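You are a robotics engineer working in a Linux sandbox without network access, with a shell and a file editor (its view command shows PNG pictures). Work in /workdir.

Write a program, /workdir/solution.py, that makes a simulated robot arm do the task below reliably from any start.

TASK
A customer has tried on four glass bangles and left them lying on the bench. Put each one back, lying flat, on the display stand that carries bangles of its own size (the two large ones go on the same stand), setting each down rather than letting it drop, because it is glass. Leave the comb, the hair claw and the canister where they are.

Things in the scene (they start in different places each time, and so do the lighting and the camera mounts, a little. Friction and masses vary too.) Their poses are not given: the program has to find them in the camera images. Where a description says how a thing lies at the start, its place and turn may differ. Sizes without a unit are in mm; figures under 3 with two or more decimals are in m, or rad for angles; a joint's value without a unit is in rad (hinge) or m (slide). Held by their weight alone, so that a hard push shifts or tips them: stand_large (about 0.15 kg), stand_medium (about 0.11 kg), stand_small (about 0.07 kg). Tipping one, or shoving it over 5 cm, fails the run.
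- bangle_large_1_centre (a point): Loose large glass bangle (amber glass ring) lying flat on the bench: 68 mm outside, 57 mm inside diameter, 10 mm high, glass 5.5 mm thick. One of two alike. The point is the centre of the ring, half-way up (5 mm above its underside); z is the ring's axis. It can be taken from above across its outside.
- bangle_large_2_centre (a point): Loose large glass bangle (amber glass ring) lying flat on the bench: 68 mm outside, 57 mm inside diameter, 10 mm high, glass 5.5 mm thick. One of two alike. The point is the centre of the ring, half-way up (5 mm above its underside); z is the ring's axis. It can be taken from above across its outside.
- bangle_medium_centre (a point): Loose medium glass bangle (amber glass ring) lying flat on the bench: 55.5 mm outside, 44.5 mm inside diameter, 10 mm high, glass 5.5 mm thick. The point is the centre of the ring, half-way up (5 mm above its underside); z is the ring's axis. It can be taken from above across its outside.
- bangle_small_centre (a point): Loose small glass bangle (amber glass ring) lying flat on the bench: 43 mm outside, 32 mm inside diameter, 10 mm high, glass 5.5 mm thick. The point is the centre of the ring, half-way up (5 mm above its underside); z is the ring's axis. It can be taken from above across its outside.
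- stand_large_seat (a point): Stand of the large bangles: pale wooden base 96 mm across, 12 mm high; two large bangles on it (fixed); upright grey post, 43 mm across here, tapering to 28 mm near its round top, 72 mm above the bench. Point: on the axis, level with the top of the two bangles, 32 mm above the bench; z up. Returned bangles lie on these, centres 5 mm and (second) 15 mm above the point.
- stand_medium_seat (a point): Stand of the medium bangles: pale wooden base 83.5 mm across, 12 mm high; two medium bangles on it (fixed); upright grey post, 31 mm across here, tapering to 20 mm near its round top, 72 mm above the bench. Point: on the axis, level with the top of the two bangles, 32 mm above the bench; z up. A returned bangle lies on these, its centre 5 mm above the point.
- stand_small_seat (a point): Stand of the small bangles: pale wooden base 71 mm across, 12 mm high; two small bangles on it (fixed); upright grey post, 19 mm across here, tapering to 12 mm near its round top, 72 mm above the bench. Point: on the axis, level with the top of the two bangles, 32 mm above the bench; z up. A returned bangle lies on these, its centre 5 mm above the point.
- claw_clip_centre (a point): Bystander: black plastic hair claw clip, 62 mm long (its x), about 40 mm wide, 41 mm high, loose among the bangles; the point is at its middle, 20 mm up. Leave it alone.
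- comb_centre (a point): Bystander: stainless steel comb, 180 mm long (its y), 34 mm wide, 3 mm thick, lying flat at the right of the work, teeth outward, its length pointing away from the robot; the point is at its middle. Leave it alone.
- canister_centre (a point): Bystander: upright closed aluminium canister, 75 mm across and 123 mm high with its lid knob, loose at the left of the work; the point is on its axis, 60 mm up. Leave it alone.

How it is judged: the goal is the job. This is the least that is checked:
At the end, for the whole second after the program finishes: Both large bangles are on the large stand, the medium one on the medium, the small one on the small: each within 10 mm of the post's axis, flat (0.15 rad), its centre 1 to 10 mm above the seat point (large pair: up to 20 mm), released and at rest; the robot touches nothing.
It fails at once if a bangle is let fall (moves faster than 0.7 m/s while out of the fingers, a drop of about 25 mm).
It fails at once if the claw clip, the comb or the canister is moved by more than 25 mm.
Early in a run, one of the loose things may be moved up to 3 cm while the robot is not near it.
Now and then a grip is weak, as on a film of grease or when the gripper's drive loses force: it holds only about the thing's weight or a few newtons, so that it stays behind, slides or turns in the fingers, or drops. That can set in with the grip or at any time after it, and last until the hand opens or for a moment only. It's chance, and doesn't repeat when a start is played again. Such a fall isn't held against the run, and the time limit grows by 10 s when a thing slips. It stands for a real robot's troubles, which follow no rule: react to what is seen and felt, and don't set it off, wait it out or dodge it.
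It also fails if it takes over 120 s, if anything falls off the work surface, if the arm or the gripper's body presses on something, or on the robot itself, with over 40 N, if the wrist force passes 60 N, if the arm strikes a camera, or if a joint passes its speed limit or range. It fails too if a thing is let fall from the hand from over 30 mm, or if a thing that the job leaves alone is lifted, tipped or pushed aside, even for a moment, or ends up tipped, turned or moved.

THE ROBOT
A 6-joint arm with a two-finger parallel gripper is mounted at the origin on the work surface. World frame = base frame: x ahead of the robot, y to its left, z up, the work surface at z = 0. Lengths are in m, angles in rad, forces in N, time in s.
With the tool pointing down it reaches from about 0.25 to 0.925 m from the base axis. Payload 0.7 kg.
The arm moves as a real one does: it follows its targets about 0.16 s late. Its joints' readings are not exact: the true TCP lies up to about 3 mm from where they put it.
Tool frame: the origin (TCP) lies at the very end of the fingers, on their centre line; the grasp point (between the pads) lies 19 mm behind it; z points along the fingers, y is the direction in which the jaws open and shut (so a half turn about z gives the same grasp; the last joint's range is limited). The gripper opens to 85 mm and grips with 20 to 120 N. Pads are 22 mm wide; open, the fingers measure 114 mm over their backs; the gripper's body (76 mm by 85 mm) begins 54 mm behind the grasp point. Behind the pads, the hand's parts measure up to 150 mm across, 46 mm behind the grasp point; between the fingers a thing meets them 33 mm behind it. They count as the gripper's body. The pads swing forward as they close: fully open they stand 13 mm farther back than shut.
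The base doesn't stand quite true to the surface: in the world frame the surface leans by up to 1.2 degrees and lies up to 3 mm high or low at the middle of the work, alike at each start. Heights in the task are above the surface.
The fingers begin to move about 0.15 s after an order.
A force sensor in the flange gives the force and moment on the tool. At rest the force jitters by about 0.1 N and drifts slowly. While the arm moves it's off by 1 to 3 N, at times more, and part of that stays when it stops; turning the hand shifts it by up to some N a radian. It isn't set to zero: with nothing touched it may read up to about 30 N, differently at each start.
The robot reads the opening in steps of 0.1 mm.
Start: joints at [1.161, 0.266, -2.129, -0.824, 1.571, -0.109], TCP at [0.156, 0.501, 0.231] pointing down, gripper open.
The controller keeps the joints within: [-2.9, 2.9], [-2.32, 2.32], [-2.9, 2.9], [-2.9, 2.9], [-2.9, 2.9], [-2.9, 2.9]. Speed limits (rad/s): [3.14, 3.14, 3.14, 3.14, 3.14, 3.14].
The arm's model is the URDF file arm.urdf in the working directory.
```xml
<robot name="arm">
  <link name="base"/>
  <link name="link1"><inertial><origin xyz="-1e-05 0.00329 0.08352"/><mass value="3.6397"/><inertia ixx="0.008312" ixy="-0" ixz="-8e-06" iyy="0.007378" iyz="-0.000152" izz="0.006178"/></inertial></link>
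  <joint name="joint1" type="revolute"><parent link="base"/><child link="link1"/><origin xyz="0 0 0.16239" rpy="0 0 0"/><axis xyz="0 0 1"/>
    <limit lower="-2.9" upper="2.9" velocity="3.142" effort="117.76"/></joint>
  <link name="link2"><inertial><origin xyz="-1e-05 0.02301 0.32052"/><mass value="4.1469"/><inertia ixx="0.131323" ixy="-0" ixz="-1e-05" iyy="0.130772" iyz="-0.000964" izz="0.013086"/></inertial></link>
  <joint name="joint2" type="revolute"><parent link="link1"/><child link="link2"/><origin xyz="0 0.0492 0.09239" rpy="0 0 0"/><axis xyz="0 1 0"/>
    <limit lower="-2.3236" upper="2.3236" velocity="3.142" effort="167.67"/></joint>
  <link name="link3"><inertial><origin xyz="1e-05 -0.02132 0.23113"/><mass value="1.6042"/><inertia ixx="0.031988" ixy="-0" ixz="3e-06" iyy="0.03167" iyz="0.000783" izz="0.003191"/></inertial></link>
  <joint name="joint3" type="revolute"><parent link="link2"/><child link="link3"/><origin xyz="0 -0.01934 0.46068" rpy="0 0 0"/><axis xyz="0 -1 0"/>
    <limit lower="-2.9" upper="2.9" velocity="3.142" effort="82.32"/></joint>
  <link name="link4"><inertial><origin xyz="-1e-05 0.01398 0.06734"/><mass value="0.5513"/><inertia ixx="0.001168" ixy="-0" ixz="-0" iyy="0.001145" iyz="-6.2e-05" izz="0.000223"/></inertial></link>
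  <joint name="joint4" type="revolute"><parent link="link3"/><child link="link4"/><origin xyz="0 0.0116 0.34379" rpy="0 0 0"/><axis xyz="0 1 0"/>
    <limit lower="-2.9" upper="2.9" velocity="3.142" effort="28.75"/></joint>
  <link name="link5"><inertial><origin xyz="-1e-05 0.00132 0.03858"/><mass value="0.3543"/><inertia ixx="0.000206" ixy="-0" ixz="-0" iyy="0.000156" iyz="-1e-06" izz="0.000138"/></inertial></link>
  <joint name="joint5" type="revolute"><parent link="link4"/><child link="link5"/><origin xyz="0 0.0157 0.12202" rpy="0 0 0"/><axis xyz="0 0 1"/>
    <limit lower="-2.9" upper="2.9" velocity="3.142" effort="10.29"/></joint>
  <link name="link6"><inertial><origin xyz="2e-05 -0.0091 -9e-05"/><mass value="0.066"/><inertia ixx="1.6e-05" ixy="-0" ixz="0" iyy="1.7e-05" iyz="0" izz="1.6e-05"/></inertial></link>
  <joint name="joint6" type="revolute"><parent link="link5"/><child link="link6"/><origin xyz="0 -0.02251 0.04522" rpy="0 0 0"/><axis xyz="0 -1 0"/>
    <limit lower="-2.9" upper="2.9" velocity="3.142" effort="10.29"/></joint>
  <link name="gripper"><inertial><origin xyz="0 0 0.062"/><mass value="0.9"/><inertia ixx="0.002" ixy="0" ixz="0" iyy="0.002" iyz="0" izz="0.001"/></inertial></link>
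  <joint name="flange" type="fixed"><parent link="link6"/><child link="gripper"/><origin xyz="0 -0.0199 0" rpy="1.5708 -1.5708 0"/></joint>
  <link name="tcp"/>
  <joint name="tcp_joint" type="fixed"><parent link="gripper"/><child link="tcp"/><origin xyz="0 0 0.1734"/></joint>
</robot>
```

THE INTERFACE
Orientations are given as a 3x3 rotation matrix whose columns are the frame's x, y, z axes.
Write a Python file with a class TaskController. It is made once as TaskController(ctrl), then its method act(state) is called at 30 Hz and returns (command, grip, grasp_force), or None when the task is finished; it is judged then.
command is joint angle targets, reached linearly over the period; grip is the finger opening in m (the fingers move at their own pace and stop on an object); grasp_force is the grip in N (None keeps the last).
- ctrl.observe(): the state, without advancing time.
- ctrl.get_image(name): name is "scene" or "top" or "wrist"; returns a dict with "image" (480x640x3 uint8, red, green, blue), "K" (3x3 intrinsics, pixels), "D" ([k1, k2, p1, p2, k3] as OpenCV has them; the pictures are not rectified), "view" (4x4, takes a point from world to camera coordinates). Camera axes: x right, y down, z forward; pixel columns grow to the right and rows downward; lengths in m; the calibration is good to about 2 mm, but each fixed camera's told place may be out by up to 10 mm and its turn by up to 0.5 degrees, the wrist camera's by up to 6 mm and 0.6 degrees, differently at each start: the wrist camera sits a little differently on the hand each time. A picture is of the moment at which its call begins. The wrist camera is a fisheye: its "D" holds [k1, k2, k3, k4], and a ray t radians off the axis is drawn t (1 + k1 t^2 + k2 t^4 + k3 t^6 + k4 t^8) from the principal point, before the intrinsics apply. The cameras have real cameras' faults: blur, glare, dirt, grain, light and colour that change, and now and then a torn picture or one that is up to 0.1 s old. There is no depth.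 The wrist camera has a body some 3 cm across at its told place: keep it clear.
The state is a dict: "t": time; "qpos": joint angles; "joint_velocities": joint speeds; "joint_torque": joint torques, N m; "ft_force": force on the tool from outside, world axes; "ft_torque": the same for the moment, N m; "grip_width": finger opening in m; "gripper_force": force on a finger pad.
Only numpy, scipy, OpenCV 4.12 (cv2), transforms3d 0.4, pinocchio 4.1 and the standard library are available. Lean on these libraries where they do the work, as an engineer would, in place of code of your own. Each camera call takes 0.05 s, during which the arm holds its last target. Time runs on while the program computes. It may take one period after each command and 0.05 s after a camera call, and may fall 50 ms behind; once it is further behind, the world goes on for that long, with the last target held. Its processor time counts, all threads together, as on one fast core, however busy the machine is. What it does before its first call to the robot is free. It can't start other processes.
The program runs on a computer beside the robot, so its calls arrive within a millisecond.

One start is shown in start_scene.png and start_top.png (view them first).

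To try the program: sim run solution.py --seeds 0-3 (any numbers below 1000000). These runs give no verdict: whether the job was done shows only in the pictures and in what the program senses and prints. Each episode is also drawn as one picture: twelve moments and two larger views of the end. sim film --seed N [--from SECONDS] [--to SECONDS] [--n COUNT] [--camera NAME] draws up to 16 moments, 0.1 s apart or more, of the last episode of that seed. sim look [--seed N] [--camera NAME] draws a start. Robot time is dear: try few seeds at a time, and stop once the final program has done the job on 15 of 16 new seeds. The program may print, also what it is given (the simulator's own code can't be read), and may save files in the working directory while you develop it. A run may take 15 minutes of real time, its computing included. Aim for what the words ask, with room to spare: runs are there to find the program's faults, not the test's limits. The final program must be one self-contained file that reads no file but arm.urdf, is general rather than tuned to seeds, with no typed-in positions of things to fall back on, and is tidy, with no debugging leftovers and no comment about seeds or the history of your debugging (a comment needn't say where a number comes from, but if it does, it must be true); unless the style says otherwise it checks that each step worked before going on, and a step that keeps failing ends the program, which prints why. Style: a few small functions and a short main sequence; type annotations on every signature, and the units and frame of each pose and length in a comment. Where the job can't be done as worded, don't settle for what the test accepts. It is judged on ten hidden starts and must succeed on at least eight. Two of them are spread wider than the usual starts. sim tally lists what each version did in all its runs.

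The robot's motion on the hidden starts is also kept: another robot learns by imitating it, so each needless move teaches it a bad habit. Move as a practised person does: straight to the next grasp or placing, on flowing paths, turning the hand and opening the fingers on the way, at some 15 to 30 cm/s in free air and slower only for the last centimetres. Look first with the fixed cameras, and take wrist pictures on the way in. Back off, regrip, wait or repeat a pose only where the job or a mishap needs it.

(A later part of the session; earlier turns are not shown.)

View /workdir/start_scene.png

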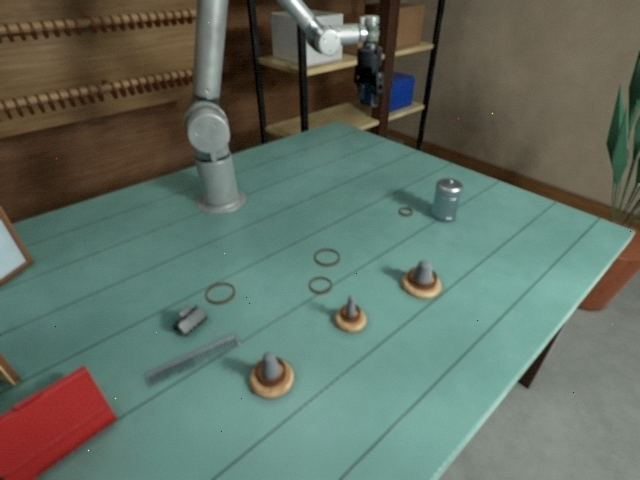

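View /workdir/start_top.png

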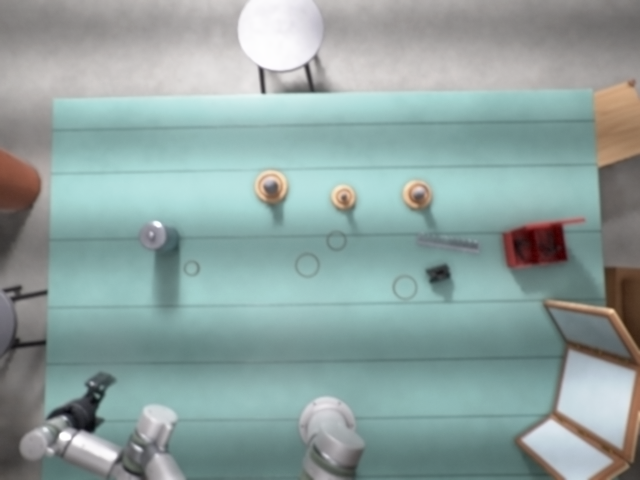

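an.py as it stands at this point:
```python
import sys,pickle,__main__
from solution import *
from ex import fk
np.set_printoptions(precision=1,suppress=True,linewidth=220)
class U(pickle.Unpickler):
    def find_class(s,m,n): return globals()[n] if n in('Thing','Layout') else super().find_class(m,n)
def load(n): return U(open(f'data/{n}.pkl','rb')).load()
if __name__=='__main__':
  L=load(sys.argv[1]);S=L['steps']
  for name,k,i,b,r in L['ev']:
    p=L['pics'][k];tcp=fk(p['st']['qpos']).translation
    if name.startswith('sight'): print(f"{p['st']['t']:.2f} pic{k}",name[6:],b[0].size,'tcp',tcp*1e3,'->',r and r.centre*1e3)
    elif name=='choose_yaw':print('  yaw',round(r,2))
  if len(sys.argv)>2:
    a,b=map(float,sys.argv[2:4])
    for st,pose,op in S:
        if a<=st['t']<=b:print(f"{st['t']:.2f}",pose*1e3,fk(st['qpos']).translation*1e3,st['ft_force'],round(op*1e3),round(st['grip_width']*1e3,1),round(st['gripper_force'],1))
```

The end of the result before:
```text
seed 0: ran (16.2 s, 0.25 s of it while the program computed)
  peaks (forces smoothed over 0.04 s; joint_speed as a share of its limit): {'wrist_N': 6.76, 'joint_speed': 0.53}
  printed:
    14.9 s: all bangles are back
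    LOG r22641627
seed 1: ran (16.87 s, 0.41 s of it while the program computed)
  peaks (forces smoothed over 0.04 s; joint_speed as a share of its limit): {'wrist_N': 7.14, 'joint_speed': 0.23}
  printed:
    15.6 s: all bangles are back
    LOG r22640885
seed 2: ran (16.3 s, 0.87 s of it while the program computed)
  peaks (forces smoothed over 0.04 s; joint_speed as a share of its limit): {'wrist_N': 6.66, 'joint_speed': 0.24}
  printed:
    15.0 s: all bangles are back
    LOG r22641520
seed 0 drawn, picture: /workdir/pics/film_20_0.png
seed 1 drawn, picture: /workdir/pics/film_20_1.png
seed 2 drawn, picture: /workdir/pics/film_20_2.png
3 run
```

```bash
cd /workdir; python3 an.py r22641627 1.5 5.5; python3 an.py r22640885
```

View /workdir/pics/film_20_0.png

```text
  yaw -0.19
3.53 pic3 bangle medium tcp [ 539.3 -164.5  141.4] -> [ 566.1 -221.8    4.5]
3.72 pic4 bangle medium tcp [ 553.7 -191.2  128.6] -> [ 566.  -221.3    4.7]
  yaw -0.19
3.90 pic5 bangle medium tcp [ 560.2 -207.2  116.2] -> [ 566.1 -221.1    4.7]
4.08 pic6 bangle medium tcp [ 564.1 -216.6   94.2] -> [ 566.2 -221.1    5.2]
4.27 pic7 bangle medium tcp [ 565.6 -220.    67.6] -> [ 564.4 -221.3   -2.5]
4.45 pic8 bangle medium tcp [ 566.3 -221.    41.5] -> [ 566.4 -221.5    5.7]
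  yaw -0.06
  yaw -1.22
6.27 pic9 bangle small tcp [ 558.5 -196.1  100.4] -> [ 533.8 -130.6    6.1]
6.45 pic10 bangle small tcp [ 551.3 -174.7  103.2] -> [ 533.6 -130.3    4.9]
  yaw -1.22
6.63 pic11 bangle small tcp [ 544.7 -159.1  103.8] -> [ 533.6 -130.     4.1]
6.82 pic12 bangle small tcp [ 539.8 -147.9  103.9] -> [ 533.7 -130.2    4. ]
7.00 pic13 bangle small tcp [ 537.4 -140.7  103.1] -> [ 533.7 -130.3    3.9]
7.18 pic14 bangle small tcp [ 536.4 -136.6   86.3] -> [ 533.8 -130.5    4.4]
7.37 pic15 bangle small tcp [ 535.8 -135.3   59.6] -> [ 533.6 -130.6    4.7]
7.55 pic16 bangle small tcp [ 535.4 -135.1   34.6] -> [ 533.6 -130.9    5.4]
  yaw -0.99
  yaw -0.92
9.43 pic17 bangle large tcp [522.1 -30.6 101.8] -> [517.3  44.2   4.6]
9.62 pic18 bangle large tcp [518.1  -0.1 102.7] -> [517.   44.2   4.6]
  yaw -0.92
9.80 pic19 bangle large tcp [517.6  20.9 104.1] -> [516.8  44.2   4.4]
9.98 pic20 bangle large tcp [519.2  34.9 102.3] -> [516.7  44.    4.6]
10.17 pic21 bangle large tcp [518.4  41.7  79.3] -> [516.7  43.7   5.2]
10.35 pic22 bangle large tcp [518.2  43.5  52.7] -> [516.7  43.5   5.5]
  yaw -0.65
  yaw -1.24
12.17 pic23 bangle large tcp [539.6  74.4  93.3] -> [589.6 118.4   2. ]
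12.35 pic24 bangle large tcp [557.1  97.7 102.1] -> [589.5 118.3   1.9]
  yaw -1.24
12.53 pic25 bangle large tcp [573.  108.6 106. ] -> [589.3 118.1   1.9]
12.72 pic26 bangle large tcp [583.1 114.6  96.9] -> [589.1 118.    2.2]
12.90 pic27 bangle large tcp [587.3 117.1  72.1] -> [589.1 117.7   2.9]
13.08 pic28 bangle large tcp [588.5 117.7  45.5] -> [589.  117.4   3.6]
  yaw -1.08
1.50 [296.2 256.7 230.8 776.4   0.    0. ] [272.5 300.6 231.8] [  9.6  12.5 -21.1] 72 71.5 0.0
1.53 [300.7 248.9 230.8 760.6   0.    0. ] [277.  292.8 231.8] [  8.8  12.1 -21.4] 72 71.5 0.0
1.57 [305.3 241.  230.8 744.8   0.    0. ] [281.5 285.  231.8] [  9.1  11.4 -21.1] 72 71.5 0.0
1.60 [309.8 233.2 230.8 729.    0.    0. ] [286.  277.2 231.8] [  9.8  12.4 -21.1] 72 71.5 0.0
1.63 [314.3 225.4 230.8 713.2   0.    0. ] [290.6 269.4 231.8] [ 10.  11. -20.] 72 71.5 0.0
1.67 [318.8 217.6 230.8 697.4   0.    0. ] [295.1 261.5 231.8] [ 10.5  10.8 -21. ] 72 71.5 0.0
1.70 [323.3 209.8 230.8 681.6   0.    0. ] [299.6 253.7 231.8] [ 10.1  11.  -21.2] 72 71.5 0.0
1.73 [327.8 201.9 230.8 665.8   0.    0. ] [304.1 245.9 231.8] [ 10.9  11.6 -21.2] 72 71.5 0.0
1.77 [332.3 194.1 230.8 650.    0.    0. ] [308.7 238.1 231.9] [ 10.1  12.  -21.8] 72 71.5 0.0
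1.80 [336.8 186.3 230.8 634.2   0.    0. ] [313.2 230.2 231.9] [  9.9  11.1 -21.3] 72 71.5 0.0
1.83 [341.3 178.5 230.8 618.4   0.    0. ] [317.7 222.4 231.9] [ 10.4  10.9 -21.2] 72 71.5 0.0
1.87 [345.8 170.6 230.8 602.6   0.    0. ] [322.2 214.6 231.9] [ 11.1  10.6 -21. ] 72 71.5 0.0
1.90 [350.3 162.8 230.8 586.8   0.    0. ] [326.7 206.8 231.9] [ 11.2  10.4 -21. ] 72 71.5 0.0
1.93 [354.8 155.  230.8 571.    0.    0. ] [331.2 199.  231.9] [ 11.7  10.6 -20.6] 72 71.5 0.0
1.97 [359.3 147.2 230.8 555.2   0.    0. ] [335.8 191.1 231.9] [ 11.9   9.7 -21.2] 72 71.5 0.0
2.00 [363.8 139.3 230.8 539.4   0.    0. ] [340.1 183.3 231.9] [ 11.1  10.  -20.7] 72 71.5 0.0
2.03 [368.3 131.5 230.8 523.6   0.    0. ] [344.3 175.3 231.9] [ 12.2  10.6 -20.8] 72 71.5 0.0
2.07 [372.8 123.7 230.8 507.8   0.    0. ] [348.3 167.3 231.9] [ 11.5   9.4 -21.6] 72 71.5 0.0
2.10 [377.3 115.9 230.1 492.1   0.    0. ] [352.  159.3 231.9] [ 11.1   9.9 -20.2] 72 71.5 0.0
2.13 [381.8 108.1 228.9 476.4   0.    0. ] [355.7 151.3 231.7] [ 10.9  10.  -20.7] 72 71.5 0.0
2.17 [386.3 100.4 227.4 460.8   0.    0. ] [359.7 143.4 231.7] [ 10.6   9.7 -21.5] 72 71.5 0.0
2.20 [390.7  92.8 225.6 445.3   0.    0. ] [364.  135.7 231.6] [ 10.1   9.4 -20.9] 72 71.5 0.0
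2.23 [395.1  85.1 223.7 429.9   0.    0. ] [368.6 128.  231.5] [ 11.4  10.1 -20.6] 72 71.5 0.0
2.27 [399.5  77.5 221.6 414.5   0.    0. ] [373.2 120.3 231. ] [ 11.4   9.7 -20. ] 72 71.5 0.0
2.30 [403.9  69.9 219.4 399.1   0.    0. ] [377.7 112.6 230.2] [ 11.6  10.2 -20.2] 72 71.5 0.0
2.33 [408.2  62.3 217.1 383.8   0.    0. ] [382.2 104.9 229. ] [ 12.3  10.5 -20.8] 72 71.5 0.0
2.37 [412.6  54.7 214.8 368.5   0.    0. ] [386.6  97.3 227.5] [ 11.2   9.2 -21.3] 72 71.5 0.0
2.40 [417.   47.1 212.4 353.2   0.    0. ] [391.1  89.6 225.8] [ 12.    9.  -21.5] 72 71.5 0.0
2.43 [421.3  39.6 210.  338.    0.    0. ] [395.4  82.  223.9] [ 12.2   9.  -21.6] 72 71.5 0.0
2.47 [425.7  32.  207.5 322.8   0.    0. ] [399.8  74.5 221.9] [ 12.2   9.1 -20.8] 72 71.5 0.0
2.50 [430.   24.5 205.  307.5   0.    0. ] [404.2  66.9 219.8] [ 11.7   8.5 -21. ] 72 71.5 0.0
2.53 [434.3  17.  202.5 292.3   0.    0. ] [408.6  59.4 217.5] [ 10.2   8.3 -20.5] 72 71.5 0.0
2.57 [438.7   9.5 199.9 277.1   0.    0. ] [412.9  51.8 215.3] [ 12.4   8.  -20.5] 72 71.5 0.0
2.60 [443.    1.9 197.3 262.    0.    0. ] [417.3  44.3 212.9] [ 11.9   7.6 -21. ] 72 71.5 0.0
2.63 [447.3  -5.6 194.8 246.8   0.    0. ] [421.7  36.8 210.5] [ 12.3   8.1 -20.8] 72 71.5 0.0
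2.67 [451.7 -13.1 192.1 231.6   0.    0. ] [426.   29.3 208.1] [ 12.4   8.2 -21.2] 72 71.5 0.0
2.70 [456.  -20.6 189.5 216.4   0.    0. ] [430.4  21.8 205.6] [ 12.5   8.7 -21.8] 72 71.5 0.0
2.73 [460.3 -28.1 186.9 201.3   0.    0. ] [434.7  14.3 203.2] [ 13.1   8.4 -22.2] 72 71.5 0.0
2.77 [464.6 -35.6 184.3 186.1   0.    0. ] [439.1   6.8 200.7] [ 13.5   9.1 -22. ] 72 71.5 0.0
2.80 [468.9 -43.1 181.6 171.    0.    0. ] [443.4  -0.7 198.1] [ 13.5   7.4 -22. ] 72 71.5 0.0
2.83 [473.3 -50.6 179.  155.8   0.    0. ] [447.8  -8.1 195.6] [ 13.1   8.1 -21. ] 72 71.5 0.0
2.87 [477.6 -58.1 176.3 140.7   0.    0. ] [452.1 -15.6 193. ] [ 12.7   6.6 -20.6] 72 71.5 0.0
2.90 [481.9 -65.6 173.7 125.5   0.    0. ] [456.5 -23.1 190.5] [ 13.4   6.5 -20.6] 72 71.5 0.0
2.93 [486.2 -73.1 171.  110.4   0.    0. ] [460.8 -30.6 187.9] [ 13.2   7.6 -20.8] 72 71.5 0.0
2.97 [490.5 -80.6 168.4  95.3   0.    0. ] [465.2 -38.1 185.3] [ 13.2   7.5 -20.2] 72 71.5 0.0
3.00 [494.9 -88.1 165.7  80.1   0.    0. ] [469.5 -45.5 182.7] [ 12.4   5.1 -20.6] 72 71.5 0.0
3.03 [499.2 -95.6 163.   65.    0.    0. ] [473.9 -53.  180.1] [ 13.5   6.  -19.9] 72 71.5 0.0
3.07 [ 503.5 -103.1  160.4   49.9    0.     0. ] [478.2 -60.5 177.5] [ 12.8   7.  -20.7] 72 71.5 0.0
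3.10 [ 507.8 -110.6  157.7   34.7    0.     0. ] [482.5 -68.  174.9] [ 13.7   7.5 -20.5] 72 71.5 0.0
3.13 [ 512.1 -118.1  155.    19.6    0.     0. ] [486.9 -75.5 172.3] [ 12.7   6.4 -21.1] 72 71.5 0.0
3.17 [ 516.5 -125.6  152.3    4.4    0.     0. ] [491.2 -82.9 169.6] [ 12.4   6.3 -21.8] 72 71.5 0.0
3.20 [ 520.8 -133.1  149.7  -10.7    0.     0. ] [495.6 -90.4 167. ] [ 12.6   5.5 -21. ] 72 71.5 0.0
3.23 [ 525.1 -140.6  147.   -25.8    0.     0. ] [499.9 -97.9 164.4] [ 13.5   5.3 -21.8] 72 71.5 0.0
3.27 [ 529.4 -148.1  144.3  -41.     0.     0. ] [ 504.3 -105.4  161.8] [ 13.5   5.8 -20.3] 72 71.5 0.0
3.30 [ 533.7 -155.6  141.6  -56.1    0.     0. ] [ 508.6 -112.9  159.1] [ 13.3   5.3 -21.4] 72 71.5 0.0
3.33 [ 537.9 -162.9  138.8  -70.9    0.     0. ] [ 513.  -120.4  156.5] [ 13.5   5.2 -21.6] 72 71.5 0.0
3.37 [ 541.9 -169.7  136.1  -84.7    0.     0. ] [ 517.5 -127.9  154. ] [ 13.    4.3 -21.1] 72 71.5 0.0
3.40 [ 545.6 -176.1  133.3  -97.6    0.     0. ] [ 522.  -135.4  151.5] [ 12.6   4.8 -20.5] 72 71.5 0.0
3.43 [ 549.  -182.   130.7 -109.5    0.     0. ] [ 526.6 -143.   149. ] [ 13.    5.3 -20.2] 72 71.5 0.0
3.47 [ 552.1 -187.4  128.1 -120.5    0.     0. ] [ 531.1 -150.4  146.6] [ 13.    5.1 -21.1] 72 71.5 0.0
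3.50 [ 555.  -192.4  125.7 -130.5    0.     0. ] [ 535.4 -157.6  144.1] [ 14.2   5.2 -21.5] 72 71.5 0.0
3.53 [ 556.7 -197.   123.2 -139.9    0.     0. ] [ 539.3 -164.5  141.4] [ 14.2   4.8 -22. ] 72 71.5 0.0
3.62 [ 558.3 -201.2  120.8 -148.4    0.     0. ] [ 547.6 -179.3  134.8] [ 13.5   3.2 -22. ] 72 71.5 0.0
3.65 [ 559.7 -204.9  118.7 -155.9    0.     0. ] [ 549.9 -183.7  132.6] [ 13.    4.2 -21.4] 72 71.5 0.0
3.68 [ 560.9 -208.1  116.7 -162.5    0.     0. ] [ 551.8 -187.5  130.6] [ 13.5   4.4 -20.8] 72 71.5 0.0
3.72 [ 562.  -211.   113.3 -168.5    0.     0. ] [ 553.7 -191.2  128.6] [ 13.    4.3 -21.1] 72 71.5 0.0
3.80 [ 563.  -213.6  108.5 -173.9    0.     0. ] [ 557.7 -200.   123.2] [ 13.8   3.3 -20.8] 72 71.5 0.0
3.83 [ 563.9 -215.8  102.3 -178.3    0.     0. ] [ 558.7 -202.7  121.1] [ 13.6   3.5 -20.5] 72 71.5 0.0
3.87 [ 564.4 -217.3   95.6 -181.5    0.     0. ] [ 559.4 -205.   118.9] [ 13.6   4.1 -20.8] 72 71.5 0.0
3.90 [ 564.9 -218.4   89.  -184.     0.     0. ] [ 560.2 -207.2  116.2] [ 13.3   3.6 -21.2] 72 71.5 0.0
3.98 [ 565.3 -219.3   82.3 -185.9    0.     0. ] [ 562.7 -212.7  107. ] [ 13.2   3.6 -20.3] 72 71.5 0.0
4.02 [ 565.5 -219.9   75.6 -187.4    0.     0. ] [ 563.1 -214.2  102.7] [ 12.8   4.4 -20.8] 72 71.5 0.0
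4.05 [ 565.7 -220.4   69.  -188.4    0.     0. ] [ 563.5 -215.4   98.6] [ 13.3   3.6 -20.8] 72 71.5 0.0
4.08 [ 565.9 -220.7   62.3 -189.     0.     0.1] [ 564.1 -216.6   94.2] [ 13.5   2.9 -20.3] 72 71.5 0.0
4.17 [ 566.  -220.9   55.6 -189.5    0.     0.1] [ 564.9 -218.6   81.2] [ 13.    2.7 -21.6] 72 71.5 0.0
4.20 [ 566.  -221.    49.  -189.8    0.     0.1] [ 564.8 -219.1   76.3] [ 13.6   3.2 -20.7] 72 71.5 0.0
4.23 [ 566.1 -221.1   42.3 -190.     0.     0.1] [ 565.1 -219.5   72. ] [ 13.4   2.8 -20.5] 72 71.5 0.0
4.27 [ 566.1 -221.1   36.1 -190.1    0.     0.1] [ 565.6 -220.    67.6] [ 13.5   3.1 -20.3] 72 71.5 0.0
4.35 [ 566.1 -221.2   30.4 -190.2    0.     0.1] [ 566.1 -220.7   54.8] [ 13.5   2.8 -21.9] 72 71.5 0.0
4.38 [ 566.1 -221.2   25.2 -190.2    0.     0.1] [ 566.  -220.7   50. ] [ 12.5   3.9 -21.5] 72 71.5 0.0
4.42 [ 566.1 -221.2   20.5 -190.2    0.     0.1] [ 566.1 -220.8   45.7] [ 12.9   4.1 -20.7] 72 71.5 0.0
4.45 [ 566.2 -221.3   16.4 -190.2    0.     0.1] [ 566.3 -221.    41.5] [ 13.7   3.9 -21. ] 72 71.5 0.0
4.53 [ 566.2 -221.3   12.8 -190.2    0.     0.1] [ 566.  -220.9   30.1] [ 13.6   4.3 -22. ] 72 71.5 0.0
4.57 [ 566.3 -221.3    9.7 -190.3    0.     0.1] [ 565.7 -220.8   26.2] [ 13.7   3.7 -21.7] 72 71.5 0.0
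4.60 [ 566.3 -221.3    7.  -190.3    0.     0.1] [ 565.6 -220.7   22.9] [ 13.7   4.  -21.1] 72 71.5 0.0
4.63 [ 566.3 -221.3    4.8 -190.3    0.     0.1] [ 565.6 -220.8   19.8] [ 13.5   4.  -21.1] 72 71.5 0.0
4.67 [ 566.3 -221.4    3.  -190.3    0.     0.1] [ 565.7 -220.9   16.9] [ 13.3   3.  -21.5] 72 71.5 0.0
4.70 [ 566.3 -221.4    1.5 -190.3    0.     0.1] [ 565.9 -221.    14. ] [ 13.1   3.4 -20.5] 72 71.5 0.0
4.73 [ 566.3 -221.4    0.4 -190.3    0.     0.1] [ 566.  -221.1   11.2] [ 13.7   3.2 -20.7] 72 71.5 0.0
4.77 [ 566.3 -221.4   -0.5 -190.3    0.     0.1] [ 566.  -221.1    8.6] [ 12.8   2.9 -21.2] 72 71.5 0.0
4.80 [ 566.3 -221.4   -1.1 -190.3    0.     0.1] [ 566.  -221.1    6.3] [ 13.2   3.6 -21.5] 72 71.5 0.0
4.83 [ 566.3 -221.4   -1.5 -190.3    0.     0.1] [ 566.  -221.1    4.3] [ 13.3   3.5 -21.3] 72 71.5 0.0
4.87 [ 566.3 -221.4   -1.8 -190.3    0.     0.1] [ 566.  -221.1    2.6] [ 13.2   3.3 -21. ] 46 71.5 0.0
4.90 [ 566.3 -221.4   -1.8 -190.3    0.     0.1] [ 566.  -221.2    1.3] [ 13.5   3.7 -21.2] 46 71.5 0.0
4.93 [ 566.3 -221.4   -1.8 -190.3    0.     0.1] [ 566.  -221.2    0.3] [ 13.6   4.2 -21.1] 46 71.5 0.0
4.97 [ 566.3 -221.4   -1.8 -190.3    0.     0.1] [ 566.1 -221.2   -0.4] [ 13.4   3.7 -20.9] 46 71.5 0.0
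5.00 [ 566.3 -221.4   -1.8 -190.3    0.     0.1] [ 566.1 -221.3   -0.9] [ 13.2   3.6 -21. ] 46 71.5 0.0
5.03 [ 566.3 -221.4   -1.8 -190.3    0.     0.1] [ 566.2 -221.3   -1.2] [ 13.3   3.5 -21.3] 46 70.1 0.0
5.07 [ 566.3 -221.4   -1.8 -190.3    0.     0.1] [ 566.3 -221.3   -1.4] [ 13.3   3.4 -21.1] 46 65.8 0.0
5.10 [ 566.3 -221.4   -1.8 -190.3    0.     0.1] [ 566.3 -221.3   -1.4] [ 13.2   3.5 -21.1] 46 61.0 0.0
5.13 [ 566.3 -221.4   -1.8 -190.3    0.     0.1] [ 566.4 -221.4   -1.4] [ 12.4   2.3 -20.6] 46 56.0 0.1
5.17 [ 566.3 -221.4   -1.8 -190.3    0.     0.1] [ 566.9 -221.6   -1. ] [ 12.8   2.7 -17.8] 72 54.3 26.8
5.20 [ 566.3 -221.4   -1.8 -190.3    0.     0.1] [ 567.  -221.7   -1. ] [ 13.    3.4 -20.2] 72 54.3 26.6
5.23 [ 566.3 -221.4   -1.8 -190.3    0.     0.1] [ 567.  -221.7   -1. ] [ 13.    3.3 -19.2] 72 54.3 26.6
5.27 [ 566.3 -221.4   -1.8 -190.3    0.     0.1] [ 567.  -221.7   -1. ] [ 13.2   3.3 -19.4] 72 54.3 26.6
5.30 [ 566.3 -221.4   -1.8 -190.3    0.     0.1] [ 567.  -221.7   -1. ] [ 13.1   3.6 -19.7] 72 54.3 26.6
5.33 [ 566.3 -221.4   -1.8 -190.3    0.     0.1] [ 567.  -221.7   -1. ] [ 12.8   3.5 -20.8] 72 55.7 2.5
5.37 [ 566.3 -221.4   -1.8 -190.3    0.     0.1] [ 567.  -221.7   -1.1] [ 13.5   3.4 -20.2] 72 60.1 0.0
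5.40 [ 566.3 -221.4   -0.4 -190.3    0.     0.1] [ 567.  -221.7   -1.1] [ 12.9   3.8 -20.9] 72 64.8 0.0
5.43 [ 566.3 -221.4    2.5 -190.3    0.     0.1] [ 566.9 -221.7   -1.3] [ 13.    3.7 -21. ] 72 69.6 0.0
5.47 [ 566.3 -221.4    6.9 -190.3    0.     0.1] [ 566.9 -221.6   -1.3] [ 13.    3.6 -20.6] 72 71.3 0.0
5.50 [ 566.3 -221.4   12.6 -190.3    0.     0.1] [ 566.9 -221.6   -1.3] [ 12.9   3.3 -20.8] 72 71.5 0.0
  yaw 0.71
1.69 pic3 bangle medium tcp [314.9 351.5 140.8] -> [363.1 289.5   7.1]
1.88 pic4 bangle medium tcp [336.1 329.5 128.7] -> [363.1 289.6   6.8]
  yaw 0.71
2.06 pic5 bangle medium tcp [349.2 311.7 121. ] -> [363.  289.8   6.6]
2.24 pic6 bangle medium tcp [357.7 299.2 110.6] -> [363.1 290.    7. ]
2.42 pic7 bangle medium tcp [362.1 293.   87.7] -> [363.1 290.2   7.3]
2.61 pic8 bangle medium tcp [363.5 291.   61.1] -> [363.3 290.2   7.4]
2.79 pic9 bangle medium tcp [363.5 290.5  35.6] -> [363.5 290.3   7.9]
  yaw -0.23
  yaw -0.69
6.47 pic10 bangle large tcp [ 391.7 -287.6  106.2] -> [ 391.4 -383.2    9. ]
6.66 pic11 bangle large tcp [ 392.4 -318.5  105.9] -> [ 391.6 -382.5    8.9]
  yaw -0.69
6.84 pic12 bangle large tcp [ 392.3 -344.8  105.5] -> [ 391.8 -382.1    9.1]
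7.03 pic13 bangle large tcp [ 392.  -364.1  104.9] -> [ 391.9 -381.9    9.1]
7.21 pic14 bangle large tcp [ 391.6 -375.8   94. ] -> [ 392.  -381.8    9.5]
7.39 pic15 bangle large tcp [ 391.6 -380.4   69.3] -> [ 392.3 -382.7    4. ]
7.58 pic16 bangle large tcp [ 391.9 -381.7   43.1] -> [ 392.  -382.     9.8]
  yaw 0.13
  yaw 0.01
10.26 pic17 bangle small tcp [ 472.8 -100.   103.5] -> [495.4 -50.    5.7]
10.44 pic18 bangle small tcp [480.4 -71.4 104.2] -> [495.2 -50.5   5.7]
  yaw 0.01
10.62 pic19 bangle small tcp [489.4 -58.3 101.3] -> [495.2 -50.8   6.2]
10.81 pic20 bangle small tcp [494. -53.  80.] -> [495.2 -50.9   6.4]
10.99 pic21 bangle small tcp [496.7 -52.3  54.1] -> [495.3 -51.    6.6]
  yaw 0.55
  yaw 0.28
12.91 pic22 bangle large tcp [514.9  29.7 100.6] -> [535.4  79.8   5.5]
13.09 pic23 bangle large tcp [522.3  58.6 104. ] -> [535.   79.1   5.1]
  yaw 0.28
13.28 pic24 bangle large tcp [530.4  71.4 103.5] -> [534.9  78.9   5.2]
13.46 pic25 bangle large tcp [533.9  77.3  82.8] -> [535.   78.8   5.7]
13.64 pic26 bangle large tcp [536.   78.5  56.9] -> [535.1  78.8   5.9]
13.82 pic27 bangle large tcp [536.2  78.6  31.3] -> [535.3  78.7   6.2]
  yaw 0.18
```

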